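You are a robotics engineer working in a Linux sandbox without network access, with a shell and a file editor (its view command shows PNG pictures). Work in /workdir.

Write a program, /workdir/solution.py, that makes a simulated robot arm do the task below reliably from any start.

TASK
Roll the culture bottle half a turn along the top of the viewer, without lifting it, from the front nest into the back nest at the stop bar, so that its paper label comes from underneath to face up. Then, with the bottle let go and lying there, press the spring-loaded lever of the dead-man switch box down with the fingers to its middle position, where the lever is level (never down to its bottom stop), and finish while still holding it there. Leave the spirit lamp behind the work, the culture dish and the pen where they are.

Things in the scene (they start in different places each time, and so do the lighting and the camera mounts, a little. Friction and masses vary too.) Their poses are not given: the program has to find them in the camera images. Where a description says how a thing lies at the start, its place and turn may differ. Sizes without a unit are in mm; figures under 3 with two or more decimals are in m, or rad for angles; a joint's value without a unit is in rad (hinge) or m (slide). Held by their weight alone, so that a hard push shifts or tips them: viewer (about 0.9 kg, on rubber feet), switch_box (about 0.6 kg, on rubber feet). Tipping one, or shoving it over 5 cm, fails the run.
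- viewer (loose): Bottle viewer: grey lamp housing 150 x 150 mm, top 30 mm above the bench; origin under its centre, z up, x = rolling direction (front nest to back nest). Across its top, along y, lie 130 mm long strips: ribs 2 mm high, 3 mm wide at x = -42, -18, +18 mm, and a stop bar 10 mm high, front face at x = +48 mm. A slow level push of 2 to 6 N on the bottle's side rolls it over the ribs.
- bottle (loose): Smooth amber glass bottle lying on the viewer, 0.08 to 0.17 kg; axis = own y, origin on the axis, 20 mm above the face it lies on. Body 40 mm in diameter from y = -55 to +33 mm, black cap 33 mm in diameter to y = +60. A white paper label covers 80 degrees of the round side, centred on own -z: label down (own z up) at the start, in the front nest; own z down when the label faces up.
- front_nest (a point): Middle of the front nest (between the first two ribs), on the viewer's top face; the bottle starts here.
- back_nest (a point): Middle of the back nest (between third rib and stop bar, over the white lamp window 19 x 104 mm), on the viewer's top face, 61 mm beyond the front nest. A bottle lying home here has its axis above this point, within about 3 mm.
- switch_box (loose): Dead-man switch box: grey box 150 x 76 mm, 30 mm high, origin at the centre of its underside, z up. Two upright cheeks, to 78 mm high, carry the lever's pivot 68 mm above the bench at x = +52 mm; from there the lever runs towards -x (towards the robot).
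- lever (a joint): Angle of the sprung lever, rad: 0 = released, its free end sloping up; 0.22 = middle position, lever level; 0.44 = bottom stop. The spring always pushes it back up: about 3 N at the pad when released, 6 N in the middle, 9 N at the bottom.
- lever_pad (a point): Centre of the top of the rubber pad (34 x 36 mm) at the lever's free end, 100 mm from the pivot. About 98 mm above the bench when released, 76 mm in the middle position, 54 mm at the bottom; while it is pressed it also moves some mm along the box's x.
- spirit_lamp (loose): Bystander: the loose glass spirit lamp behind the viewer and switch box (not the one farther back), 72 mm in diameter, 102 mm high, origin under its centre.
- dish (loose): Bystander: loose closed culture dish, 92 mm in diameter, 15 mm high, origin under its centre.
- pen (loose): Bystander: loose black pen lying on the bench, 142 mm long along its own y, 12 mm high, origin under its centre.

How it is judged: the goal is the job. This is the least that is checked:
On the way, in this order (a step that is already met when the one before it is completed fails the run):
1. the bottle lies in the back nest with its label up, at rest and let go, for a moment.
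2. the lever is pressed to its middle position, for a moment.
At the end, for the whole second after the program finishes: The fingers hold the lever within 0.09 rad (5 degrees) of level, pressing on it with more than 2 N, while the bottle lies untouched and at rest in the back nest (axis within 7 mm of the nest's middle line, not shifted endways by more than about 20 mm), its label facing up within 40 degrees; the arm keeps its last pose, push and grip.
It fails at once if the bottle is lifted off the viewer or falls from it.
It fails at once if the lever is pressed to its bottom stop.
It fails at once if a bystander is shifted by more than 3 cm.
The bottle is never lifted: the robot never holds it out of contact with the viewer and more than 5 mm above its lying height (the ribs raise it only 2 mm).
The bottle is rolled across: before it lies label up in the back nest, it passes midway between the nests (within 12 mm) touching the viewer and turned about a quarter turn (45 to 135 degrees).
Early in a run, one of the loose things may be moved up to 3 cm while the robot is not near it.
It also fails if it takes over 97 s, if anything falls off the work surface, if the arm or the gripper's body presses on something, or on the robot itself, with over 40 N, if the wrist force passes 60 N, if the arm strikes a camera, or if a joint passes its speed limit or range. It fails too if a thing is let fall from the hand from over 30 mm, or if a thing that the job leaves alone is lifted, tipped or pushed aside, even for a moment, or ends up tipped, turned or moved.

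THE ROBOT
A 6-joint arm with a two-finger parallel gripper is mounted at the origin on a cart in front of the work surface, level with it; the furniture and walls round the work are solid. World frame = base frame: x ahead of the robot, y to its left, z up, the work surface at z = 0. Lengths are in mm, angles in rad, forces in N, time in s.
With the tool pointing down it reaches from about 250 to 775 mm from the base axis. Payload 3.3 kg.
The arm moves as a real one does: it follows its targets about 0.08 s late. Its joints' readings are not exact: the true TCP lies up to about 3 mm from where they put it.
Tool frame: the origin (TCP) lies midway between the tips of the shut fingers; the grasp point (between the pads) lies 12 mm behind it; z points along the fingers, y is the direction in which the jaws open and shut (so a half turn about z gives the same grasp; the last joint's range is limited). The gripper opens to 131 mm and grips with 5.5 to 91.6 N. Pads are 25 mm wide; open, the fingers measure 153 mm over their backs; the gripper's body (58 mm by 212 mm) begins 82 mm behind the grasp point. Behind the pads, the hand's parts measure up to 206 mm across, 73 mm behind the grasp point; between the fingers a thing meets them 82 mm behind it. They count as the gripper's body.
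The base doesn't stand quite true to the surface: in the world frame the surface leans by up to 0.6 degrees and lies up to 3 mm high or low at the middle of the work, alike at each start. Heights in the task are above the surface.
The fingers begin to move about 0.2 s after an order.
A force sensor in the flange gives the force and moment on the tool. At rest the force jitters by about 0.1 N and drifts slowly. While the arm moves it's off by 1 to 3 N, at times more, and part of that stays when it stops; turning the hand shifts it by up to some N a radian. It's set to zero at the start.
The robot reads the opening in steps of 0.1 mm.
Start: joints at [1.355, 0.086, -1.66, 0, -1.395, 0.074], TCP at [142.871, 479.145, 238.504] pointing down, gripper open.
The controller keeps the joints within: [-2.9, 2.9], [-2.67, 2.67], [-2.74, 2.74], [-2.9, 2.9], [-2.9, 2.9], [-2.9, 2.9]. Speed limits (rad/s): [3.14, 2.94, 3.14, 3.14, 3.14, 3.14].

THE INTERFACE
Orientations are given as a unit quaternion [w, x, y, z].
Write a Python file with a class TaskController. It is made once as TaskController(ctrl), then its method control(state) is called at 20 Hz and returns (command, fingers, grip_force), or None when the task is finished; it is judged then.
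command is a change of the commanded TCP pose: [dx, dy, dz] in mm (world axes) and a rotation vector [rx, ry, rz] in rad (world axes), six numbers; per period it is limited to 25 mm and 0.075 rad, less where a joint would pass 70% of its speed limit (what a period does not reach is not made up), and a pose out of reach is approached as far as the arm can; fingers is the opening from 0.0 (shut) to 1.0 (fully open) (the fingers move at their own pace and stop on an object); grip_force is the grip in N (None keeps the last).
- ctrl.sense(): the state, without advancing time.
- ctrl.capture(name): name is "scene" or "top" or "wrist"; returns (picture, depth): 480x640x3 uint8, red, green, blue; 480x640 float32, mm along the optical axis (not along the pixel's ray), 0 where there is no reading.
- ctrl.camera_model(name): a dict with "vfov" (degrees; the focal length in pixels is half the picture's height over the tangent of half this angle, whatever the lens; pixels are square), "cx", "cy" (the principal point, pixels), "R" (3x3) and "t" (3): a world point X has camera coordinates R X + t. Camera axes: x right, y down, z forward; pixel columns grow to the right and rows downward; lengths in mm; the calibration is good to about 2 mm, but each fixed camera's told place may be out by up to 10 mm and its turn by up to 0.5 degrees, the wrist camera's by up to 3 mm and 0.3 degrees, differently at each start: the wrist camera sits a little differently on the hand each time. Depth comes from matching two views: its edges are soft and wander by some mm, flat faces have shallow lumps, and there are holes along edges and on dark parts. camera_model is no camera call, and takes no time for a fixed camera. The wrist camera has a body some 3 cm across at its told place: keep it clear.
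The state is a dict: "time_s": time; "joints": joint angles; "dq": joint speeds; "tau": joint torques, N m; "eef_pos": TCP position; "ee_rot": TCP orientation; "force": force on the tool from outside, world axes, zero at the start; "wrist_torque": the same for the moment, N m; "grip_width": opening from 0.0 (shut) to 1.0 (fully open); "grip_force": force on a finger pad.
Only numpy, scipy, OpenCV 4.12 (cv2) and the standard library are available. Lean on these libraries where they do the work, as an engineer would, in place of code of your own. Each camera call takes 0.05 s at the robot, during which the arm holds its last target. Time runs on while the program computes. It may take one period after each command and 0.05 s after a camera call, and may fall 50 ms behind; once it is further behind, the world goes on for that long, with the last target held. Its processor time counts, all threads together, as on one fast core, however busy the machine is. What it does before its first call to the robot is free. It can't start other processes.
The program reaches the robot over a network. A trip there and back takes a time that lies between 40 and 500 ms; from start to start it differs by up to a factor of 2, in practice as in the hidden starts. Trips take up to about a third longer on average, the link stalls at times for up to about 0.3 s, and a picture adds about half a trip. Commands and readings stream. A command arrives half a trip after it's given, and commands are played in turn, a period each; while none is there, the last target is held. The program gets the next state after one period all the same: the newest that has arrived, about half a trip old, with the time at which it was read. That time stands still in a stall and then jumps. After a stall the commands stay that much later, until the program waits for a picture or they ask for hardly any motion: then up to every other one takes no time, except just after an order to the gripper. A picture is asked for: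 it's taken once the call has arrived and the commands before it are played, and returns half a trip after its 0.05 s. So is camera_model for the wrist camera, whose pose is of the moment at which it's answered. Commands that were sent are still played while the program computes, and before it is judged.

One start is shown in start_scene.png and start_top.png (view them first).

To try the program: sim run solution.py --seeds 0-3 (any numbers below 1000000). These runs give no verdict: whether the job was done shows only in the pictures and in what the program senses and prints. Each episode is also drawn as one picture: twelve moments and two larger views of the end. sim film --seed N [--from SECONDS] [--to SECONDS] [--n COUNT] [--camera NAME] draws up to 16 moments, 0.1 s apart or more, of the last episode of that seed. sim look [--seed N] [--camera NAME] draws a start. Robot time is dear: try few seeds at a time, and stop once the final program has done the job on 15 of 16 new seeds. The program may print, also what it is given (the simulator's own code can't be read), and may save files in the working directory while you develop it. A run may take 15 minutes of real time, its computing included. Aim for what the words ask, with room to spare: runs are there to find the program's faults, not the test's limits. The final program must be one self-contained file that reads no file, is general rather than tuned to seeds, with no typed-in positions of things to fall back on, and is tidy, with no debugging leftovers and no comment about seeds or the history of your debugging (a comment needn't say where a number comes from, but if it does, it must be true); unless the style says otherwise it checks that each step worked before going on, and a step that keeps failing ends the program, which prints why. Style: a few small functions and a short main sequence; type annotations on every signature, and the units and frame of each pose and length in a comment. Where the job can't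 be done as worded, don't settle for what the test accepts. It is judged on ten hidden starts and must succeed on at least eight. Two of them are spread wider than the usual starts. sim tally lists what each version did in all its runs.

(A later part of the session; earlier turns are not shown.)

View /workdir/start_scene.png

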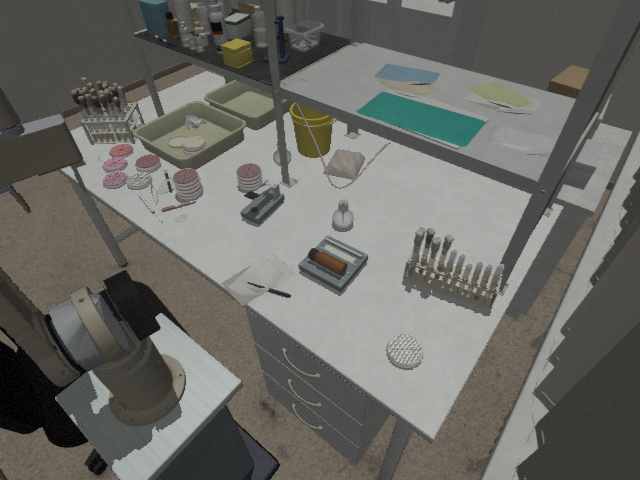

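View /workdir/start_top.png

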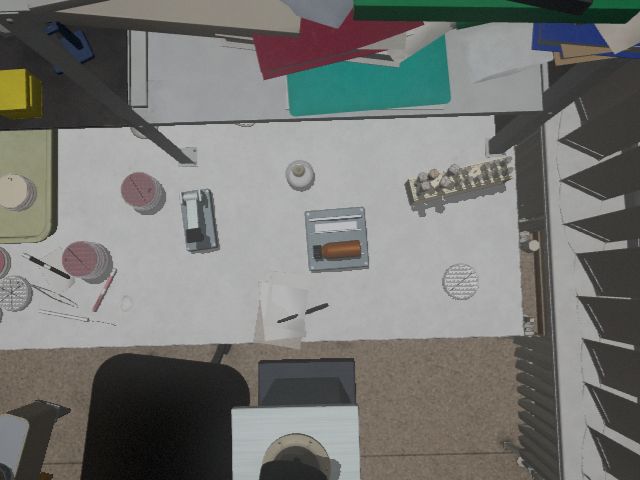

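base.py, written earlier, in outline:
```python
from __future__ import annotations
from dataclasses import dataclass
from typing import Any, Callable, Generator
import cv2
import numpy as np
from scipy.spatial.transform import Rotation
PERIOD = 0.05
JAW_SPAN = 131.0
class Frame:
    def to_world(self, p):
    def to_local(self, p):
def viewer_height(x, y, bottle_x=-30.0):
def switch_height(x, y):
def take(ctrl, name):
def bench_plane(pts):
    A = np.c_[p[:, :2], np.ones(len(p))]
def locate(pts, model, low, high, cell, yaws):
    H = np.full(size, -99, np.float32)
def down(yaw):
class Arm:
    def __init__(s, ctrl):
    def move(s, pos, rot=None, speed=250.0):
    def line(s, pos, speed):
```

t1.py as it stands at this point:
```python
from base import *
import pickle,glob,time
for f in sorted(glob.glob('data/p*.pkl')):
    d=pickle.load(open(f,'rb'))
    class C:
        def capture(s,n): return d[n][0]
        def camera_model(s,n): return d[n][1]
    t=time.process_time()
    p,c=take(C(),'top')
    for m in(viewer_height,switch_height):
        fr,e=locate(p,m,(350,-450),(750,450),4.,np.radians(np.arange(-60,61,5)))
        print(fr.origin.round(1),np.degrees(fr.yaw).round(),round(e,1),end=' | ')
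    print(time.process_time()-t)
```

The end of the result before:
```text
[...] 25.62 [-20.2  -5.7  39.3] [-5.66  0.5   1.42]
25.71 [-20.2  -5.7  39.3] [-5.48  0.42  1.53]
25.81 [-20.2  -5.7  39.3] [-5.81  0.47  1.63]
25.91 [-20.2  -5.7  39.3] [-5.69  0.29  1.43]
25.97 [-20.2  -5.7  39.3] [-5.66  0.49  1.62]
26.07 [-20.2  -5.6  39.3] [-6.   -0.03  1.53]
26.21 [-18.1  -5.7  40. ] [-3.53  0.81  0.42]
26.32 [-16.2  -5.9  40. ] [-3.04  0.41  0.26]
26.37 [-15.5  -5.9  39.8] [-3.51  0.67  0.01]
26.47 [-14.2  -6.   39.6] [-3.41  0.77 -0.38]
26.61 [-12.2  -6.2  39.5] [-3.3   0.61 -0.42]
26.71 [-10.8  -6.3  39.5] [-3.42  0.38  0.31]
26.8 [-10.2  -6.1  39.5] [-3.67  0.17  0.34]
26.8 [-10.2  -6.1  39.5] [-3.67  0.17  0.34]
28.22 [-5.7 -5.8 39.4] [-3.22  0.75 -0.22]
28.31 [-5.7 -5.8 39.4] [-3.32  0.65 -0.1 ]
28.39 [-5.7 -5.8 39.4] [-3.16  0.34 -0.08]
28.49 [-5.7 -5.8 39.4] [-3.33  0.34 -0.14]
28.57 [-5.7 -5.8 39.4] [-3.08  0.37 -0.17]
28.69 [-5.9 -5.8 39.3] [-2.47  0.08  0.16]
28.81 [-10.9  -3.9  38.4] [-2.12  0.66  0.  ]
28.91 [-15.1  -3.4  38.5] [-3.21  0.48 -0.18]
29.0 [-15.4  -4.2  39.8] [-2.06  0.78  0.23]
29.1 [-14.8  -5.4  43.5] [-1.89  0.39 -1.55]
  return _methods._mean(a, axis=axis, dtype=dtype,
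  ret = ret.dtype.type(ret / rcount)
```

```bash
cd /workdir; cat > v5.py <<'E'
import pickle,sys,cv2,numpy as np
from base import *
np.set_printoptions(linewidth=250)
for f in sys.argv[1:]:
    d=pickle.load(open(f,'rb'));S=Frame(*d['S']);k='sw'
    class C:
        def capture(s,n): return d[k][0]
        def camera_model(s,n): return d[k][1]
    p,c=take(C(),'wrist')
    S,e=locate(p,switch_height,S.origin[:2]-20,S.origin[:2]+20,1.5,S.yaw+np.radians(np.arange(-8,8.1,.5)));print(S,e)
    p=S.to_local(p)
    ys=np.arange(44,-45,-4);print('   ',ys)
    for x in range(84,-85,-4):
        print('%3d'%x,np.array([int(round(np.median(q))) if len(q:=p[(abs(p[:,0]-x)<2)&(abs(p[:,1]-y)<2),2]) else -1 for y in ys]))
    q=p[(abs(p[:,1])<6)&(p[:,0]>-15)&(p[:,0]<35)&(p[:,2]>50)];print(np.polyfit(q[:,0],q[:,2],1))
E
python3 v5.py data/e1_*.pkl
```

```text
Frame(origin=array([590.        ,  90.        ,   1.27800258]), yaw=np.float64(-0.4799655442984406)) 18.00804901123047
    [ 44  40  36  32  28  24  20  16  12   8   4   0  -4  -8 -12 -16 -20 -24 -28 -32 -36 -40 -44]
 84 [-1 -1  0  8 -1 -1 -1 -1 -1 -1 -1 -1 -1 -1 -1 31 32 28 22 -1 -1 22 12]
 80 [-1 -1  0 25 30 30 38 -1 37 -1 -1 -1 -1 43 41 39 42 36 38 -1 39 28 15]
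 76 [-1 -1 -1 23 30 31 41 64 45 59 60 59 62 60 56 55 55 56 68 58 42 28 14]
 72 [-1 -1  0 20 29 34 69 73 58 68 71 73 71 68 69 70 67 73 75 63 41 30 12]
 68 [-1  0  2 24 29 35 75 76 73 75 75 76 75 75 75 75 74 75 75 61 -1 33 13]
 64 [-1  0  2 25 29 42 76 75 76 77 76 77 77 77 77 77 75 76 75 62 43 28 12]
 60 [ 0 -1  1 28 29 37 76 73 74 77 76 76 76 77 77 76 74 76 76 63 39 25 14]
 56 [-1 -1  2 29 29 33 76 60 54 73 74 75 74 75 75 75 71 71 76 58 36 27 11]
 52 [ 0 -1  3 28 29 31 74 43 29 70 74 74 74 74 74 73 57 65 75 54 34 27 15]
 48 [-1 -1  0 27 30 29 39 30 29 70 75 75 75 75 75 68 38 56 52 34 30 27 12]
 44 [ 0  0  1 26 29 29 29 30 30 70 76 75 75 76 75 66 51 32 30 30 30 27  7]
 40 [-1  0  0 28 30 30 29 30 30 71 77 77 77 76 76 66 35 30 30 30 30 25 10]
 36 [-1 -1  1 29 30 29 30 30 30 73 78 78 78 78 77 71 36 30 29 29 29 26 12]
 32 [-1  0  3 29 30 30 30 29 30 73 79 79 79 79 78 73 42 30 29 29 29 27 10]
 28 [ 0  0  8 29 30 30 30 30 29 73 80 80 79 80 79 70 47 32 30 30 30 28  9]
 24 [ 0  0 17 30 30 30 30 30 31 77 81 80 80 80 80 76 52 33 30 30 30 28 13]
 20 [ 0  0 25 30 30 30 30 30 32 81 82 82 82 81 81 80 -1 34 30 30 30 28 11]
 16 [ 0  0 20 30 30 30 30 30 30 82 83 83 83 82 83 80 54 32 30 30 30 24  8]
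 12 [ 0  0 16 30 30 30 30 30 30 83 83 84 84 83 83 70 38 31 30 30 30 24  9]
  8 [ 0  0 13 30 30 30 30 30 35 84 84 85 84 84 84 70 41 30 30 30 30 20  7]
  4 [ 0  0 14 30 30 30 30 30 37 85 85 85 85 85 84 70 47 31 30 30 30 21  5]
  0 [ 0  1 16 29 30 31 30 30 37 85 86 86 86 86 86 73 49 31 30 30 29 22  7]
 -4 [ 0  1 24 30 30 30 30 30 31 86 87 87 87 87 87 80 53 33 30 30 30 23 10]
 -8 [ 1  1 27 30 30 30 30 30 31 87 88 88 88 88 88 73 41 31 30 30 30 23  6]
-12 [ 0  1 26 30 30 30 30 30 30 86 89 89 89 89 88 81 42 32 30 30 30 22  5]
-16 [ 1  2 23 30 30 30 30 30 37 90 91 91 91 91 89 75 57 32 31 31 30 24  4]
-20 [ 0  1 25 29 30 30 31 47 95 95 95 95 95 95 95 93 72 43 32 31 30 21  5]
-24 [ 0  1 24 30 31 30 30 50 96 96 96 96 96 96 96 96 87 73 36 31 30 19  3]
-28 [ 0  0 25 31 30 30 31 49 97 97 97 97 97 97 97 96 90 75 37 31 29 18  3]
-32 [ 0  1 26 31 31 31 31 80 98 98 98 98 98 98 98 98 89 63 47 30 30 15  2]
-36 [ 0  3 28 31 31 31 31 92 99 99 99 99 99 99 99 99 86 69 39 31 28 16  3]
-40 [  0   4  27  31  31  31  31  91 100 100 100 100 100 100 100  99  86  67  40  31  29  15   3]
-44 [  1   4  28  31  31  31  31  96 101 101 101 101 101 101 101 100  85  70  39  31  27  15   3]
-48 [  1   2  26  31  31  31  31  87 100  98  99 100 100 100 101  97  84  70  37  31  28  15   2]
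-52 [ 1  2 27 31 31 31 31 36 84 81 84 85 83 84 85 86 87 69 47 32 28 10  1]
-56 [350 350 348 347 348 347 347 347 347 347 347 347 347 347 347 347 347 345 341 338 335 329   2]
-60 [345 344 344 346 339 337 332 327 330 331 326 326 327 327 327  47 324 188 324  33 177 323 166]
-64 [  1  13  22 323 323 321  29  29 320 322 322  35 321  28  24 173 320  27  32  30 318  15   3]
-68 [  1   2   9   7  11  13  10   9  11  10  15  20  13  12  16  17  17  15  18  14 312   9 158]
-72 [1 1 1 1 1 2 2 2 2 2 2 3 2 2 1 1 2 2 2 2 2 1 2]
-76 [1 1 1 0 0 1 2 1 1 2 1 1 1 1 0 1 1 1 1 0 0 1 1]
-80 [1 0 1 1 0 1 1 1 1 1 2 1 1 1 1 0 1 0 1 1 1 0 1]
-84 [1 1 1 1 1 1 1 1 1 1 1 1 1 1 1 1 1 1 1 1 1 1 2]
[-0.23448781 86.34265761]
Frame(origin=array([ 5.86000000e+02, -1.84500000e+02,  2.92803019e-01]), yaw=np.float64(0.026179938779914945)) 13.191411018371582
    [ 44  40  36  32  28  24  20  16  12   8   4   0  -4  -8 -12 -16 -20 -24 -28 -32 -36 -40 -44]
 84 [-1  0  0  0  0 -1 -1 -1 -1  0  0  0  0 -1 -1 -1 -1 -1 -1 -1 -2 -1 -1]
 80 [-1  0  1  1  1  2  2  3  2  0  1  2  2  2  2  4  4  1  1  1  0  0 -1]
 76 [ 0 10 14 17 23 23 22 22 21 19 16 23 22 19 19 20 21 21 21 19  9  0 -1]
 72 [ 2 25 29 29 36 45 31 29 30 30 29 29 30 29 29 30 30 37 37 30 15  3 -1]
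 68 [ 3 30 31 31 62 69 37 33 39 39 39 40 40 36 36 41 66 63 48 34 14  3 -1]
 64 [ 3 29 30 30 65 76 48 68 70 68 71 69 68 68 67 68 77 66 46 31 18  1 -1]
 60 [ 4 30 30 33 70 76 61 75 75 75 75 75 75 75 74 71 77 66 43 31 18  2 -1]
 56 [ 3 29 31 36 74 78 74 77 77 77 77 77 77 78 76 75 77 67 52 36 19  3  0]
 52 [ 2 28 30 47 77 77 76 78 78 78 78 78 78 78 77 74 77 71 54 40 19  4 -1]
 48 [ 1 26 30 38 78 76 73 77 76 76 76 77 77 77 76 71 77 67 48 36 24  3  0]
 44 [ 1 27 30 31 73 76 46 73 75 74 75 74 75 74 68 59 76 68 -1 36 20  3  0]
 40 [ 1 26 30 30 66 71 35 36 75 75 75 75 75 73 58 43 68 66 45 30 15  1 -1]
 36 [ 3 27 30 30 32 35 31 38 76 76 76 76 76 74 58 39 34 33 30 30 17  1 -1]
 32 [ 1 27 30 30 30 30 30 42 77 77 77 77 77 77 62 38 30 30 30 29 20  4  0]
 28 [ 2 26 30 30 31 31 30 35 78 78 78 78 78 77 69 37 31 30 30 29 20  5  0]
 24 [ 4 27 30 31 30 31 30 42 79 79 79 79 79 78 66 40 31 30 29 28 20  5  0]
 20 [ 6 27 31 30 30 31 31 39 80 80 80 80 80 80 68 40 31 30 30 28 19  4 -1]
 16 [ 2 25 30 30 30 30 30 37 81 81 81 81 81 80 68 44 31 30 30 29 16  7 -1]
 12 [ 1 24 30 31 31 31 31 32 82 82 82 82 82 81 65 40 30 30 30 29 15  3 -1]
  8 [ 1 24 30 30 30 31 31 31 81 83 83 83 83 82 70 43 31 29 30 29 18  4 -1]
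  4 [ 3 28 30 30 31 31 31 32 83 84 83 84 84 83 67 39 30 30 30 29 19  4  0]
  0 [ 1 26 31 31 31 31 31 34 84 84 84 84 85 84 72 41 31 30 30 29 19  7  0]
 -4 [ 1 25 31 31 31 31 31 34 85 86 85 86 85 85 75 46 31 29 30 30 19  4  0]
 -8 [ 1 27 32 31 31 31 31 32 86 87 87 86 86 86 76 46 32 29 30 29 23  6  0]
-12 [ 1 23 31 31 31 31 31 33 87 87 87 88 88 87 80 45 32 30 31 29 23  9  0]
-16 [ 1 18 31 31 31 31 31 32 87 88 88 88 88 87 75 60 34 30 31 28 20  8  0]
-20 [ 0 11 30 31 31 31 31 31 89 89 90 89 89 89 75 45 33 30 30 29 20  5  0]
-24 [348 348 348 348 348 348 349 349 350 350 350 351 351 350 352 347 341 336  30  30  22   7   0]
-28 [332 179 333 334 337 337 338 342 340 343 342 343 345 345 346 345 341 338 335  30  24   9   0]
-32 [ 2 27 31 32 32 32 31 94 95 97 96 97 97 96 97 93 62 30 31 31 26  8  1]
-36 [ 1 20 31 31 31 31 31 91 97 97 97 97 97 97 97 95 71 39 31 31 26 15  0]
-40 [  0  20  31  31  31  31  31  97  98  98  98  98  98  98  98  92  79  54  31  30  22 163   2]
-44 [ 1 20 31 31 31 32 32 90 99 99 99 99 99 99 99 85 67 47 32 31 21 11  1]
-48 [  1  13  31  31  31  31  32  98 100 100 100 100 100 100 100  96  71  52  33  30  24   8   2]
-52 [  1  17  31  31  30  31  31 100 101 101 101 101 101 101 101  89  -1  54  38  30  23   9 263]
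-56 [  1  15  30  30  31  31  32 100 101 101 100 101 102 101 101  97  73  -1  37  30  23  14 242]
-60 [ 1 16 30 31 31 31 32 74 95 95 93 94 98 96 92 91 81 50 36 30 23 13  1]
-64 [ 0 19 31 31 31 31 32 42 -1 85 79 80 88 88 79 83 71 55 33 30 23  5  1]
-68 [ 2 15 32 31 31 31 31 41 72 66 -1 -1 75 -1 73 71 71 -1 40 31 24  7  0]
-72 [ 2 16 30 29 29 29 29 33 -1 62 57 56 59 -1 -1 -1 -1 -1 34 29 22  6  1]
-76 [  2  11  24  21  21  21  20  30 263  41  -1  -1  -1  -1  -1  46  41  41  36  22  15   7   1]
-80 [ 2  6 12 11  8  9  8 18 -1 37 32 28 33 31 -1 -1 -1 -1 28 19  9  3  1]
-84 [ 1  2  3  3  2  1  1  7 15 18 -1 -1 -1 25 -1 17 17 15 18 16  5  0  1]
[-0.234428   84.57322153]
```

```bash
cd /workdir; cat > solution.py <<'E'
"""Roll the culture bottle into the viewer's back nest, then hold the dead-man lever level.

Lengths are in mm, angles in rad, forces in N and times in s. "World" is the robot's base
frame. The viewer and switch frames have their origin on the bench under the thing's centre,
z up, and x towards the stop bar or the lever's pivot.
"""
from __future__ import annotations

from dataclasses import dataclass
from typing import Any, Callable, Generator, Sequence

import cv2
import numpy as np
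from scipy.optimize import least_squares
from scipy.spatial.transform import Rotation

Steps = Generator[np.ndarray, None, Any]  # yields one change of the TCP pose per period
HeightModel = Callable[[np.ndarray, np.ndarray], np.ndarray]  # own x, y -> height; all mm

PERIOD = 0.05  # s
TRIES = 3

# Robot.
JAW_SPAN = 131.0  # mm, fully open
GRIP = 30.0  # N
FINGER_FRONT = 12.5  # mm, tool x of the finger edges that push
HAND_HALF = np.array([29.0, 106.0])  # mm, half size of the gripper's body in tool x, y
HAND_RISE = 85.0  # mm from the TCP back to the wide parts of the hand
TRAVEL_Z = 200.0  # mm, world z of the TCP between work places
WORK_LOW, WORK_HIGH = (330.0, -480.0), (760.0, 480.0)  # mm, world x, y of the area searched

# Viewer and bottle: mm, viewer frame.
HOUSING_TOP = 30.0
RADIUS = 20.0
FRONT_NEST_X, BACK_NEST_X = -30.0, 31.0
RIBS_X = (-18.0, 18.0)  # the two ribs to be crossed
PUSH_GAP = 40.0  # between the fingers: two contacts keep the bottle square
PUSH_Y = -9.0  # middle of the glass body
PUSH_Z = HOUSING_TOP + 7.0  # fingertips above the ribs and below the bottle's axis
CLIMB = ((-13.0, 0.0), (-2.0, 17.0), (6.0, 22.0))  # (bottle x from the rib, finger rise)
VIEWER_EYE = (-50.0, 0.0, 150.0)  # TCP from which the wrist camera sees the whole viewer

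# Switch: mm, switch frame.
PIVOT = np.array([52.0, 0.0, 68.0])
PAD_FROM_PIVOT = np.array([-100.0, 0.0, 8.0])  # with the lever level
RELEASED_SLOPE = 0.22  # rad that the free end points up when released
SWITCH_EYE = (-75.0, 0.0, 180.0)  # TCP from which the wrist camera sees the whole switch


class StepFailed(Exception):
    """A step did not work; the message says why."""


# ---------------------------------------------------------------- seeing

@dataclass
class Frame:
    """Pose of a thing that stands on the bench."""
    origin: np.ndarray  # mm, world
    yaw: float  # rad about world z

    def to_world(self, point: Sequence[float] | np.ndarray) -> np.ndarray:
        return self.origin + Rotation.from_euler("z", self.yaw).apply(point)

    def to_local(self, point: np.ndarray) -> np.ndarray:
        return Rotation.from_euler("z", -self.yaw).apply(point - self.origin)


@dataclass
class View:
    """One picture as a coloured point cloud."""
    points: np.ndarray  # n x 3, mm, world
    saturation: np.ndarray  # n, 0 to 255
    bench: np.ndarray  # (a, b, c) of the bench's plane z = a x + b y + c; mm, world

    def bench_z(self, xy: np.ndarray) -> np.ndarray:
        return xy @ self.bench[:2] + self.bench[2]

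    def seen_from(self, frame: Frame) -> np.ndarray:
        """The points in a thing's frame (mm), with z measured from the bench."""
        local = frame.to_local(self.points)
        local[:, 2] = self.points[:, 2] - self.bench_z(self.points[:, :2])
        return local


def fit_bench(points: np.ndarray) -> np.ndarray:
    """Plane (a, b, c) through the world points (mm) that lie on the bench."""
    low = points[abs(points[:, 2]) < 25][::7]
    if len(low) < 200:
        raise StepFailed("the bench is not in the picture")
    rows = np.c_[low[:, :2], np.ones(len(low))]
    plane = np.array([0.0, 0.0, np.median(low[:, 2])])
    for band in (10, 6, 4, 3):
        near = abs(low[:, 2] - rows @ plane) < band
        plane = np.linalg.lstsq(rows[near], low[near, 2], rcond=None)[0]
    return plane


def take_view(ctrl: Any, camera: str) -> View:
    picture, depth = ctrl.capture(camera)
    model = ctrl.camera_model(camera)
    focal = depth.shape[0] / 2 / np.tan(np.radians(model["vfov"]) / 2)
    row, col = np.nonzero(depth)
    rays = np.c_[(col - model["cx"]) / focal, (row - model["cy"]) / focal, np.ones(len(row))]
    points = (rays * depth[row, col, None] - model["t"]) @ model["R"]
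    saturation = cv2.cvtColor(picture, cv2.COLOR_RGB2HSV)[row, col, 1]
    return View(points, saturation, fit_bench(points))


def housing_shape(x: np.ndarray, y: np.ndarray) -> np.ndarray:
    """The viewer's housing alone."""
    return np.where((abs(x) < 75) & (abs(y) < 75), HOUSING_TOP, 0.0)


def loaded_viewer_shape(x: np.ndarray, y: np.ndarray) -> np.ndarray:
    """The viewer with the bottle in the front nest."""
    rise_squared = RADIUS**2 - (x - FRONT_NEST_X) ** 2
    bottle = (rise_squared > 0) & (y > -55) & (y < 60)
    return np.where(bottle, HOUSING_TOP + RADIUS + np.sqrt(abs(rise_squared)), housing_shape(x, y))


def switch_shape(x: np.ndarray, y: np.ndarray) -> np.ndarray:
    """The switch box with its lever released."""
    pad = (abs(x + 44) < 17) & (abs(y) < 18)
    bar = (x > -44) & (x < 52) & (abs(y) < 12)
    cheeks = (abs(x - 53) < 14) & (abs(y) < 27)
    box = (abs(x) < 75) & (abs(y) < 38)
    slope = (PIVOT[0] - x) * np.tan(RELEASED_SLOPE)
    return np.select([pad, cheeks, bar, box], [76 + slope, 76.0, 73 + slope, 30.0])


def height_map(view: View, corner: np.ndarray, size: np.ndarray, cell: float) -> np.ndarray:
    """Highest point above the bench (mm) in each cell, NaN where unseen; corner is world x, y."""
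    height = view.points[:, 2] - view.bench_z(view.points[:, :2])
    index = np.rint((view.points[:, :2] - corner) / cell).astype(int)
    keep = np.all((index >= 0) & (index < size), axis=1) & (height > -20) & (height < 130)
    heights = np.full(size, np.nan, np.float32)
    np.fmax.at(heights, tuple(index[keep].T), height[keep].astype(np.float32))
    return heights


def match(view: View, shape: HeightModel, low: np.ndarray, high: np.ndarray, cell: float,
          yaws: np.ndarray) -> tuple[Frame, float]:
    """Best pose of a shape with its origin from low to high (mm, world x, y), and its rms misfit.

    Heights are cut off at the shape's top, so that what lies on it does not count.
    """
    half = int(125 / cell)
    grid_x, grid_y = np.mgrid[-half:half + 1, -half:half + 1] * cell
    size = ((high - low) / cell).astype(int) + 2 * half + 1
    heights = height_map(view, low - half * cell, size, cell)
    seen = np.isfinite(heights).astype(np.float32)
    heights = np.minimum(np.nan_to_num(heights), np.float32(shape(grid_x, grid_y).max()))
    rim = cv2.getStructuringElement(cv2.MORPH_ELLIPSE, (2 * int(12 / cell) + 1,) * 2)
    fits = []
    for yaw in yaws:
        cos, sin = np.cos(yaw), np.sin(yaw)
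        model = shape(cos * grid_x + sin * grid_y, cos * grid_y - sin * grid_x).astype(np.float32)
        mask = cv2.dilate((model > 0).astype(np.float32), rim)
        model = cv2.GaussianBlur(model, (0, 0), 0.8) * mask
        count, own, cross, other = (
            cv2.matchTemplate(image, kernel, cv2.TM_CCORR) for image, kernel in
            ((seen, mask), (heights**2, mask), (heights, model), (seen, model**2)))
        cost = (own - 2 * cross + other) / np.maximum(count, 1)
        cost[count < 0.5 * mask.sum()] = np.inf
        best = np.unravel_index(np.argmin(cost), cost.shape)
        fits.append((float(cost[best]), low + np.array(best) * cell, float(yaw)))
    cost, xy, yaw = min(fits, key=lambda fit: fit[0])
    return Frame(np.r_[xy, view.bench_z(xy)], yaw), float(np.sqrt(cost))


def search_bench(view: View, shape: HeightModel) -> Frame:
    """Rough pose of a shape anywhere in the work area."""
    yaws = np.radians(np.arange(-80, 81, 5))
    return match(view, shape, np.array(WORK_LOW), np.array(WORK_HIGH), 4.0, yaws)[0]


def refine(view: View, shape: HeightModel, guess: Frame) -> tuple[Frame, float]:
    """Fine pose of a shape near a guess, and its rms misfit (mm)."""
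    for reach, cell, turn in ((60.0, 3.0, np.radians(24)), (6.0, 1.2, np.radians(4))):
        xy, yaws = guess.origin[:2], guess.yaw + np.linspace(-turn, turn, 17)
        guess, misfit = match(view, shape, xy - reach, xy + reach, cell, yaws)
    return guess, misfit


@dataclass
class Bottle:
    x: float  # mm, viewer frame: the axis
    y: float  # mm, viewer frame: the bottle's origin
    label: float | None  # rad past straight up; None if the label is out of sight


def measure_bottle(view: View, viewer: Frame) -> Bottle:
    x, y, z = view.seen_from(viewer).T
    upper = (abs(x) < 70) & (abs(y) < 80) & (z > 57) & (z < 80)
    if upper.sum() < 500:
        raise StepFailed("no bottle is seen on the viewer")
    origin_y = np.percentile(y[upper], 1) + 54
    body = upper & (y > origin_y - 35) & (y < origin_y + 10)
    x, z, paper = x[body], z[body], view.saturation[body] < 110
    axis_x = least_squares(lambda axis: np.hypot(x - axis[0], z - axis[1]) - RADIUS,
                           [np.median(x), HOUSING_TOP + RADIUS], loss="soft_l1").x[0]
    if paper.mean() < 0.3:
        return Bottle(axis_x, origin_y, None)
    chord_offset = (np.median(x[paper]) - axis_x) / (RADIUS * np.cos(np.radians(40)))
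    return Bottle(axis_x, origin_y, float(np.arcsin(np.clip(chord_offset, -1, 1))))


def measure_lever(view: View, switch: Frame) -> float:
    """How far the lever's free end points up (rad), from the slope of its bar."""
    x, y, z = view.seen_from(switch).T
    bar = (abs(y) < 6) & (x > -18) & (x < 34) & (z > 45) & (z < 100)
    if bar.sum() < 100 or np.ptp(x[bar]) < 30:
        raise StepFailed("the lever's bar is not seen")
    line = cv2.fitLine(np.c_[x[bar], z[bar]].astype(np.float32), cv2.DIST_L1, 0, 0.01, 0.001)
    return float(np.arctan(-line[1, 0] / line[0, 0]))


def pad_point(slope: float) -> np.ndarray:
    """Centre of the pad's top (mm, switch frame) with the free end pointing up by slope."""
    return PIVOT + Rotation.from_euler("y", slope).apply(PAD_FROM_PIVOT)


def roomy_yaw(overview: View, tcp: np.ndarray, yaw: float) -> float:
    """The hand yaw nearest to yaw that keeps its body off tall things; tcp is in mm, world."""
    height = overview.points[:, 2] - tcp[2] - HAND_RISE
    tall = overview.points[(height > -25) & (height < 100)]

    def room(candidate: float) -> float:
        outside = np.maximum(abs(Frame(tcp, candidate).to_local(tall)[:, :2]) - HAND_HALF, 0)
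        return float(np.min(np.linalg.norm(outside, axis=1), initial=45.0))

    return max(yaw + np.radians([0, -15, 15, -30, 30, -45, 45, -60, 60]), key=room)


# ---------------------------------------------------------------- moving

class Arm:
    """Turns TCP goals (mm, world; tool pointing down) into streamed commands."""

    def __init__(self, ctrl: Any) -> None:
        self.ctrl = ctrl
        self.state = ctrl.sense()
        self.gap = JAW_SPAN  # mm, ordered between the fingers
        self.position, self.rotation = self.measured_pose()  # as commanded so far

    def measured_pose(self) -> tuple[np.ndarray, Rotation]:
        return np.array(self.state["eef_pos"]), Rotation.from_quat(np.roll(self.state["ee_rot"], -1))

    def rest(self, seconds: float) -> Steps:
        """Hold still; returns the mean force (N, world)."""
        forces = []
        for _ in range(round(seconds / PERIOD)):
            yield np.zeros(6)
            forces.append(self.state["force"])
        return np.mean(forces, axis=0)

    def arrive(self) -> Steps:
        """Wait until the readings show the commanded pose; returns whether they did."""
        for _ in range(round(2.5 / PERIOD)):
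            yield np.zeros(6)
            position, rotation = self.measured_pose()
            if (np.linalg.norm(position - self.position) < 2.5
                    and (rotation * self.rotation.inv()).magnitude() < 0.01
                    and np.max(np.abs(self.state["dq"])) < 0.015):
                return True
        self.position, self.rotation = self.measured_pose()
        return False

    def move(self, goal: np.ndarray, yaw: float, speed: float = 220.0) -> Steps:
        """Move smoothly through free space at a mean speed (mm/s), and come to rest."""
        rotation = Rotation.from_euler("xz", [np.pi, yaw])
        for _ in range(TRIES):
            shift, turn = goal - self.position, (rotation * self.rotation.inv()).as_rotvec()
            seconds = max(np.linalg.norm(shift) / speed, np.linalg.norm(turn) / 0.7, 0.6)
            progress = (1 - np.cos(np.linspace(0, np.pi, round(seconds / PERIOD) + 1))) / 2
            for part in np.diff(progress):
                yield np.r_[shift, turn] * part
            self.position, self.rotation = goal, rotation
            if (yield from self.arrive()):
                return
        raise StepFailed(f"the arm does not reach {goal.round()}")

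    def creep(self, path: Sequence[np.ndarray], speed: float, force_limit: float) -> Steps:
        """Follow a path at a steady speed (mm/s); stop early if the force changes by the limit."""
        free = np.array(self.state["force"])
        for goal in path:
            count = int(np.linalg.norm(goal - self.position) / speed / PERIOD) + 1
            step = (goal - self.position) / count
            for _ in range(count):
                if np.linalg.norm(self.state["force"] - free) > force_limit:
                    print(f"stopped by a force of over {force_limit} N")
                    return False
                self.position = self.position + step
                yield np.r_[step, 0, 0, 0]
        return (yield from self.arrive())

    def set_gap(self, gap: float) -> Steps:
        self.gap = gap
        for _ in range(round(4 / PERIOD)):
            if abs(self.state["grip_width"] * JAW_SPAN - gap) < 3:
                return
            yield np.zeros(6)
        raise StepFailed(f"the fingers do not reach a gap of {gap} mm")


# ---------------------------------------------------------------- the job

def look_closely(arm: Arm, name: str, shape: HeightModel, guess: Frame, eye: Sequence[float],
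                 misfit_limit: float) -> Steps:
    """Hover at eye (mm, the thing's frame) until the thing is centred; returns its pose and view."""
    for _ in range(TRIES + 1):
        yield from arm.move(guess.to_world(eye), guess.yaw)
        view = take_view(arm.ctrl, "wrist")
        found, misfit = refine(view, shape, guess)
        centred = (np.linalg.norm(found.origin[:2] - guess.origin[:2]) < 6
                   and abs(found.yaw - guess.yaw) < 0.06)
        if centred and misfit < misfit_limit:
            return found, view
        guess = found
    raise StepFailed(f"the {name} is not recognised (misfit {misfit:.1f} mm)")


def approach(arm: Arm, thing: Frame, eye: Sequence[float]) -> Steps:
    """Travel at a safe height to above eye (mm, the thing's frame)."""
    yield from arm.move(np.r_[thing.to_world(eye)[:2], TRAVEL_Z], thing.yaw)


def push_over_rib(arm: Arm, viewer: Frame, bottle: Bottle, rib_x: float) -> Steps:
    """Roll the bottle up to a rib and over it.

    The bottle's rear side moves up as it rolls. On the rib the fingers rise with that side,
    so that their friction turns the bottle instead of making it skid.
    """
    def behind(axis_x: float, rise: float) -> np.ndarray:
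        """TCP (mm, world) at which the fingers touch a bottle lying at axis_x."""
        return viewer.to_world([axis_x - RADIUS - FINGER_FRONT, bottle.y + PUSH_Y, PUSH_Z + rise])

    start_x = min(bottle.x, rib_x + CLIMB[0][0]) - 9
    yield from arm.move(behind(start_x, 45), viewer.yaw, speed=100)
    if (yield from arm.creep([behind(start_x, 0)], speed=30, force_limit=8)):
        stroke = [behind(rib_x + ahead, rise) for ahead, rise in CLIMB]
        yield from arm.creep(stroke, speed=15, force_limit=8)
    clear = viewer.to_local(arm.position) + [-8, 0, 0]
    yield from arm.move(viewer.to_world(clear), viewer.yaw)
    yield from arm.move(viewer.to_world([*clear[:2], VIEWER_EYE[2]]), viewer.yaw, speed=120)


def roll_bottle(arm: Arm, viewer: Frame) -> Steps:
    """Push the bottle over one rib after the other until it is seen in the back nest."""
    arm.gap = PUSH_GAP
    yield from approach(arm, viewer, VIEWER_EYE)
    yield from arm.set_gap(PUSH_GAP)
    for pushes_left in range(len(RIBS_X) + 2, -1, -1):
        viewer, view = yield from look_closely(arm, "viewer", housing_shape, viewer, VIEWER_EYE, 8)
        bottle = measure_bottle(view, viewer)
        ribs_ahead = [rib_x for rib_x in RIBS_X if rib_x + 4 > bottle.x]
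        if not ribs_ahead:
            return bottle
        if pushes_left:
            yield from push_over_rib(arm, viewer, bottle, ribs_ahead[0])
    raise StepFailed(f"the bottle stays at x = {bottle.x:.0f} mm on the viewer")


def check_bottle(bottle: Bottle) -> None:
    if abs(bottle.x - BACK_NEST_X) > 7 or abs(bottle.y) > 20:
        raise StepFailed(f"the bottle is not home: x = {bottle.x:.0f}, y = {bottle.y:.0f} mm")
    if bottle.label is None or abs(bottle.label) > np.radians(40):
        raise StepFailed("the bottle is in the back nest, but its label does not face up")
    print(f"bottle in the back nest, label {np.degrees(bottle.label):+.0f} degrees from up")


def hold_lever(arm: Arm, switch: Frame, overview: View) -> Steps:
    """Press the pad along its arc with shut fingers until the lever is seen level."""
    arm.gap = 0.0
    yield from arm.move(np.r_[arm.position[:2], TRAVEL_Z], switch.yaw)
    yield from approach(arm, switch, SWITCH_EYE)
    yield from arm.set_gap(0.0)
    switch, _ = yield from look_closely(arm, "switch", switch_shape, switch, SWITCH_EYE, 22)
    released, level = switch.to_world(pad_point(RELEASED_SLOPE)), switch.to_world(pad_point(0))
    yaw = roomy_yaw(overview, level, switch.yaw)
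    yield from arm.move(np.r_[released[:2], arm.position[2]], yaw)
    yield from arm.move(released + [0, 0, 15], yaw, speed=80)
    free = yield from arm.rest(0.5)
    path = [released, level]
    for _ in range(TRIES):
        if not (yield from arm.creep(path, speed=15, force_limit=14)):
            raise StepFailed("the fingers are blocked on the way down")
        push = ((yield from arm.rest(0.5)) - free)[2]
        slope = measure_lever(take_view(arm.ctrl, "wrist"), switch)
        report = f"lever {np.degrees(slope):+.1f} degrees from level, pressed with {push:.1f} N"
        if push < 2 or abs(slope) > 0.14:
            break
        if abs(slope) < 0.025:
            print(report)
            return
        path = [arm.position + [0, 0, slope * PAD_FROM_PIVOT[0]]]
    raise StepFailed(report)


def job(arm: Arm) -> Steps:
    overview = take_view(arm.ctrl, "top")
    viewer = search_bench(overview, loaded_viewer_shape)
    switch = search_bench(overview, switch_shape)
    bottle = yield from roll_bottle(arm, viewer)
    check_bottle(bottle)
    yield from hold_lever(arm, switch, overview)


class TaskController:
    def __init__(self, ctrl: Any) -> None:
        self.arm = Arm(ctrl)
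        self.steps = job(self.arm)

    def control(self, state: dict[str, Any]) -> tuple[np.ndarray, float, float] | None:
        self.arm.state = state
        try:
            command = next(self.steps, None)
        except StepFailed as failure:
            print(f"gave up: {failure}")
            return None
        return None if command is None else (command, self.arm.gap / JAW_SPAN, GRIP)
E
cat > mkdbg.sh <<'X'
cat solution.py > dbg.py; cat >> dbg.py <<'E'

import pickle
_D={'views':[],'log':[]}
def _wrap(name,fmt):
    f=globals()[name]
    def g(*a):
        r=f(*a); print('  %.1f'%_D['log'][-1]['time_s'],name,fmt(a,r)); _D[name]=r; return r
    globals()[name]=g
_fr=lambda f:f'{f.origin.round(1)} {np.degrees(f.yaw):.1f}'
_wrap('search_bench',lambda a,r:_fr(r))
_wrap('refine',lambda a,r:_fr(r[0])+' %.1f'%r[1])
_wrap('measure_bottle',lambda a,r:'x %.1f y %.1f %s'%(r.x,r.y,r.label and round(np.degrees(r.label))))
_wrap('measure_lever',lambda a,r:round(r,3))
_wrap('roomy_yaw',lambda a,r:round(np.degrees(r-a[2])))
_cr=Arm.creep
def _creep(s,*a,**k):
    n=len(_D['log']); r=yield from _cr(s,*a,**k)
    F=np.array([x['force'] for x in _D['log'][n-1:]]);F=F-F[0]
    print('     creep',r,'peak %.1f'%np.linalg.norm(F,axis=1).max()); return r
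Arm.creep=_creep
class _C:
    def __init__(s,c): s.c=c
    def sense(s): return s.c.sense()
    def capture(s,n): s.l=s.c.capture(n); return s.l
    def camera_model(s,n): m=s.c.camera_model(n); _D['views'].append((n,s.l,m)); return m
_T=TaskController
class TaskController(_T):
    def __init__(s,c): _T.__init__(s,_C(c))
    def control(s,st):
        _D['log'].append(st); r=_T.control(s,st)
        if r is None:
            o=_D['search_bench'].origin
            pickle.dump({k:_D[k] for k in('views','log')},open('/workdir/data/r_%d_%d.pkl'%(o[0],o[1]),'wb'))
        return r
E
X
sh mkdbg.sh; sim run dbg.py --seeds 0-3
```

```text
seed 0: ran (50.76 s, 1.64 s of it while the program computed)
  peaks (forces smoothed over 0.04 s; joint_speed as a share of its limit): {'wrist_N': 6.46, 'joint_speed': 0.32}
  printed:
      0.0 search_bench [542.   52.    4.2] -15.0
      0.0 search_bench [ 594.  -164.     3.3] 5.0
      4.9 refine [533.   47.8   0.8] -17.5 4.1
      7.5 refine [534.2  47.8   0.8] -17.5 4.1
      7.5 measure_bottle x -29.9 y 3.2 None
         creep True peak 1.6
         creep True peak 0.9
      19.1 refine [534.2  47.8   0.8] -17.5 4.1
      19.1 measure_bottle x -2.2 y 3.8 None
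         creep True peak 2.1
         creep True peak 1.0
      31.6 refine [ 5.33e+02  4.78e+01 -2.00e-01] -17.5 4.1
      31.6 measure_bottle x 30.8 y 4.5 1
    bottle in the back nest, label +1 degrees from up
      37.2 refine [ 5.862e+02 -1.838e+02  1.000e-01] 2.5 9.6
      39.8 refine [ 5.862e+02 -1.826e+02  3.000e-01] 2.5 9.1
      39.8 roomy_yaw 0
         creep True peak 6.5
      47.9 measure_lever -0.017
    lever -1.0 degrees from level, pressed with 6.1 N
seed 1: ran (51.83 s, 1.64 s of it while the program computed)
  peaks (forces smoothed over 0.04 s; joint_speed as a share of its limit): {'wrist_N': 5.94, 'joint_speed': 0.35}
  printed:
      0.0 search_bench [534.  -88.    1.7] 15.0
      0.0 search_bench [570.  108.    2.9] -30.0
      5.5 refine [ 538.2 -101.2    2.3] 15.0 3.6
      8.0 refine [ 537.  -101.2    1.7] 15.0 3.6
      8.0 measure_bottle x -30.9 y 3.2 None
         creep True peak 1.5
         creep True peak 0.9
      19.9 refine [ 537.  -101.2    1.7] 14.5 3.6
      19.9 measure_bottle x -2.2 y 3.3 None
         creep True peak 1.3
         creep True peak 1.3
      32.1 refine [ 5.37e+02 -1.00e+02  5.00e-01] 14.5 3.6
      32.1 measure_bottle x 30.1 y 2.4 5
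    bottle in the back nest, label +5 degrees from up
      38.3 refine [598.2  82.8   1.1] -29.0 8.0
      40.9 refine [598.2  84.    2.1] -29.0 8.8
      40.9 roomy_yaw 0
         creep True peak 6.0
      49.1 measure_lever -0.006
    lever -0.3 degrees from level, pressed with 5.0 N
seed 2: ran (50.85 s, 1.67 s of it while the program computed)
  peaks (forces smoothed over 0.04 s; joint_speed as a share of its limit): {'wrist_N': 7.4, 'joint_speed': 0.28}
  printed:
      0.0 search_bench [578.  224.   12.4] -15.0
      0.0 search_bench [ 654.  -152.    10.1] 5.0
      4.6 refine [566.  221.    0.8] -15.0 3.7
      7.0 refine [566.  221.    0.7] -15.0 3.7
      7.0 measure_bottle x -30.1 y -0.5 None
         creep True peak 1.3
         creep True peak 1.4
      18.9 refine [566.  219.8   0.7] -15.0 3.7
      18.9 measure_bottle x -2.2 y 0.8 None
         creep True peak 0.9
         creep True peak 1.7
      31.1 refine [566.  219.8   1. ] -15.0 3.7
      31.1 measure_bottle x 29.7 y 0.7 0
    bottle in the back nest, label +0 degrees from up
      37.4 refine [ 6.570e+02 -1.448e+02 -6.000e-01] 2.5 8.0
      40.0 refine [ 6.570e+02 -1.448e+02 -4.000e-01] 2.5 8.7
      40.0 roomy_yaw 0
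         creep True peak 7.5
      48.2 measure_lever -0.019
    lever -1.1 degrees from level, pressed with 6.7 N
seed 3: ran (49.52 s, 1.57 s of it while the program computed)
  peaks (forces smoothed over 0.04 s; joint_speed as a share of its limit): {'wrist_N': 5.74, 'joint_speed': 0.32}
  printed:
      0.0 search_bench [ 558.  -208.    14.7] 5.0
      0.0 search_bench [546.  232.   13.6] -15.0
      5.8 refine [ 558.  -197.2    1.6] 2.0 3.8
      8.1 refine [ 558.  -197.2    1.5] 2.0 3.7
      8.1 measure_bottle x -31.9 y -3.2 None
         creep True peak 0.9
         creep True peak 1.0
      19.6 refine [ 556.8 -197.2    1.4] 2.0 3.9
      19.6 measure_bottle x -0.5 y -3.0 None
         creep True peak 1.4
         creep True peak 1.9
      30.9 refine [ 558.  -197.2    1.5] 2.0 3.9
      30.9 measure_bottle x 29.6 y -2.7 3
    bottle in the back nest, label +3 degrees from up
      37.0 refine [565.2 226.    1.5] -17.0 8.1
      39.3 refine [566.4 226.    2.2] -17.5 8.3
      39.3 roomy_yaw 0
         creep True peak 6.0
      47.0 measure_lever -0.012
    lever -0.7 degrees from level, pressed with 5.6 N
seed 0 drawn, picture: /workdir/pics/film_12_0.png
seed 1 drawn, picture: /workdir/pics/film_12_1.png
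seed 2 drawn, picture: /workdir/pics/film_12_2.png
seed 3 drawn, picture: /workdir/pics/film_12_3.png
4 run
```

View /workdir/pics/film_12_2.png

```bash
cd /workdir; sim film --seed 2 --from 11 --to 16 --n 12 --camera wrist; sim tally
```

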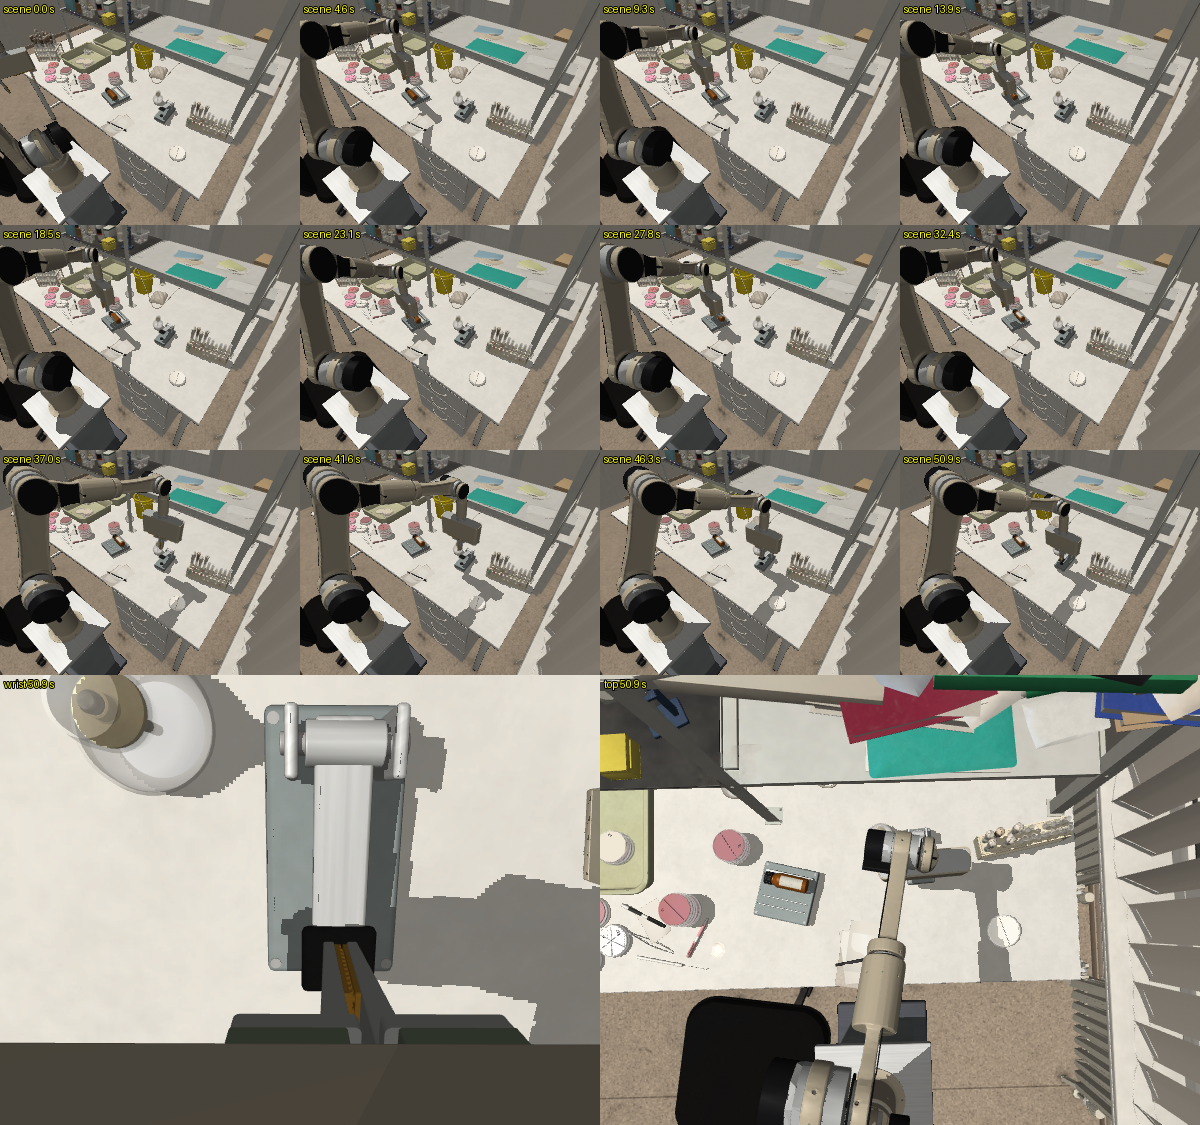

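```text
picture: /workdir/pics/part_0_2.png
version 1, probe.py: 6 runs, on seeds 0-5; peak wrist force 0 N, highest fall 0 mm, largest shift of a thing to be left alone 0 mm
version 2, e1.py: 2 runs, on seeds 0-1; peak wrist force 7 N, highest fall 0 mm, largest shift of a thing to be left alone 0 mm
version 3, dbg.py: 4 runs, on seeds 0-3; peak wrist force 7 N, highest fall 0 mm, largest shift of a thing to be left alone 0 mm
The program as it stands hasn't run.
```

```bash
cd /workdir; python3 - <<'E'
s=open('solution.py').read()
def rep(a,b):
    global s
    assert s.count(a)==1,a
    s=s.replace(a,b)
rep('''HAND_HALF = np.array([29.0, 106.0])  # mm, half size of the gripper's body in tool x, y
HAND_RISE = 85.0  # mm from the TCP back to the wide parts of the hand
''','''# Gripper body and wrist camera as boxes: (centre x, y), (half size x, y), underside; mm from
# the TCP along the world axes when the hand points down at zero yaw.
HAND_BOXES = (((0.0, 0.0), (29.0, 106.0), 85.0), ((83.0, 19.0), (20.0, 20.0), 160.0))
''')
rep('''RIBS_X = (-18.0, 18.0)  # the two ribs to be crossed
''','''RIBS_X = (-42.0, -18.0, 18.0)
''')
rep("HOUSING_TOP + 7.0","HOUSING_TOP + 8.0")
a=s.index('def roomy_yaw');b=s.index('# ---------------------------------------------------------------- moving')
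s=s[:a]+'''def roomy_yaw(overview: View, tcp: np.ndarray, yaw: float) -> float:
    """The hand yaw nearest to yaw that keeps it off tall things; tcp is in mm, world."""
    tall = overview.points[(overview.points[:, 2] > tcp[2] + 50) & (overview.points[:, 2] < 500)]

    def room(candidate: float) -> float:
        """Clearance in mm; 45 counts as enough."""
        local, least = Frame(tcp, candidate).to_local(tall), 45.0
        for centre, half, underside in HAND_BOXES:
            outside = np.maximum(abs(local[local[:, 2] > underside - 25, :2] - centre) - half, 0)
            least = np.min(np.linalg.norm(outside, axis=1), initial=least)
        return float(least)

    return max(yaw + np.radians([0, -15, 15, -30, 30, -45, 45, -60, 60]), key=room)


'''+s[b:]
rep('''    start_x = min(bottle.x, rib_x + CLIMB[0][0]) - 9
''','''    # Come down behind the rearmost place to which the bottle could still roll.
    start_x = min(bottle.x - 9, RIBS_X[RIBS_X.index(rib_x) - 1] + 3)
''')
rep("range(len(RIBS_X) + 2, -1, -1)","range(MAX_PUSHES, -1, -1)")
rep("for rib_x in RIBS_X if","for rib_x in RIBS_X[1:] if")
rep("TRIES = 3\n","TRIES = 3\nMAX_PUSHES = 4  # two ribs, and two pushes to spare\n")
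a=s.index('def hold_lever');b=s.index('def job')
s=s[:a]+'''def press_pad(arm: Arm, switch: Frame, overview: View) -> Steps:
    """Press the pad along its arc, trimming the depth by sight; returns whether it is held level."""
    released, level = switch.to_world(pad_point(RELEASED_SLOPE)), switch.to_world(pad_point(0))
    yaw = roomy_yaw(overview, level, switch.yaw)
    yield from arm.move(np.r_[released[:2], arm.position[2]], yaw)
    yield from arm.move(released + [0, 0, 15], yaw, speed=80)
    free = yield from arm.rest(0.5)
    path = [released, level]
    for _ in range(TRIES):
        if not (yield from arm.creep(path, speed=15, force_limit=14)):
            return False
        push = ((yield from arm.rest(0.5)) - free)[2]
        slope = measure_lever(take_view(arm.ctrl, "wrist"), switch)
        print(f"lever {np.degrees(slope):+.1f} degrees from level, pressed with {push:.1f} N")
        if abs(slope) < 0.03:
            return push > 2
        if abs(slope) > 0.14:  # too far out to be a small error in height
            return False
        path = [arm.position + [0, 0, slope * PAD_FROM_PIVOT[0]]]
    return False


def hold_lever(arm: Arm, switch: Frame, overview: View) -> Steps:
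    """Find the switch with the wrist camera and hold its lever level with shut fingers."""
    arm.gap = 0.0
    for _ in range(2):
        yield from approach(arm, switch, SWITCH_EYE)
        yield from arm.set_gap(0.0)
        switch, _ = yield from look_closely(arm, "switch", switch_shape, switch, SWITCH_EYE, 16)
        if (yield from press_pad(arm, switch, overview)):
            return
    raise StepFailed("the lever is not held level")


'''+s[b:]
rep('''    """Travel at a safe height to above eye (mm, the thing's frame)."""
''','''    """Rise to a safe height and travel to above eye (mm, the thing's frame)."""
    if arm.position[2] < TRAVEL_Z:
        yield from arm.move(np.r_[arm.position[:2], TRAVEL_Z], arm.rotation.as_euler("xyz")[2])
''')
open('solution.py','w').write(s)
E
cat > t2.py <<'E'
from solution import *
import pickle,glob
for f in sorted(glob.glob('data/p*.pkl')):
    d=pickle.load(open(f,'rb'))
    class C:
        def capture(s,n): return d[n][0]
        def camera_model(s,n): return d[n][1]
    v=take_view(C(),'top');yaws=np.radians(np.arange(-80,81,5))
    for m in(loaded_viewer_shape,switch_shape):
        fr,e=match(v,m,np.array(WORK_LOW),np.array(WORK_HIGH),4.,yaws)
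        k=np.linalg.norm(v.points[:,:2]-fr.origin[:2],axis=1)>110
        f2,e2=match(View(v.points[k],v.saturation[k],v.bench),m,np.array(WORK_LOW),np.array(WORK_HIGH),4.,yaws)
        print(fr.origin.round(),round(e,1),f2.origin.round(),round(e2,1),end=' | ')
    print([round(np.degrees(roomy_yaw(v,np.array([x,y,76.]),0.))) for x,y in((600,-200),(560,-280),(660,0),(620,250))])
t=v.points[(v.points[:,2]>112)&(v.points[:,2]<250)&(v.points[:,1]<-200)&(v.points[:,1]>-520)&(v.points[:,0]>400)]
print(t.min(0),t.max(0))
E
python3 t2.py
```

```text
[ 558. -204.   15.] 6.1 [562. 256.  13.] 18.3 | [546. 232.  13.] 11.7 [ 526. -208.   15.] 18.9 | [-15, 0, 30, 0]
[578. 224.  13.] 5.9 [ 662. -176.   10.] 18.4 | [ 654. -148.   10.] 8.6 [546. 236.  13.] 16.9 | [-15, 0, 30, 0]
[534. -88.   2.] 5.6 [586. 136.   3.] 18.0 | [570. 108.   3.] 9.1 [502. -96.   2.] 17.8 | [-15, 0, 30, 15]
[546.  52.   4.] 6.7 [ 598. -192.    3.] 17.4 | [ 594. -164.    3.] 9.5 [514.  64.   5.] 17.0 | [-15, 0, 30, 0]
[522. 168.  -0.] 6.0 [ 538. -228.   -2.] 17.2 | [ 518. -248.   -1.] 8.5 [494. 180.   0.] 17.6 | [-15, 0, 30, 15]
[ 490. -240.    1.] 6.1 [678. 168.   0.] 18.1 | [654. 148.   0.] 9.6 [ 458. -232.    1.] 17.9 | [-15, 0, 30, 0]
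[ 658.26255331 -519.98771946  112.02281118] [ 834.29639322 -310.20007145  249.93195348]
```

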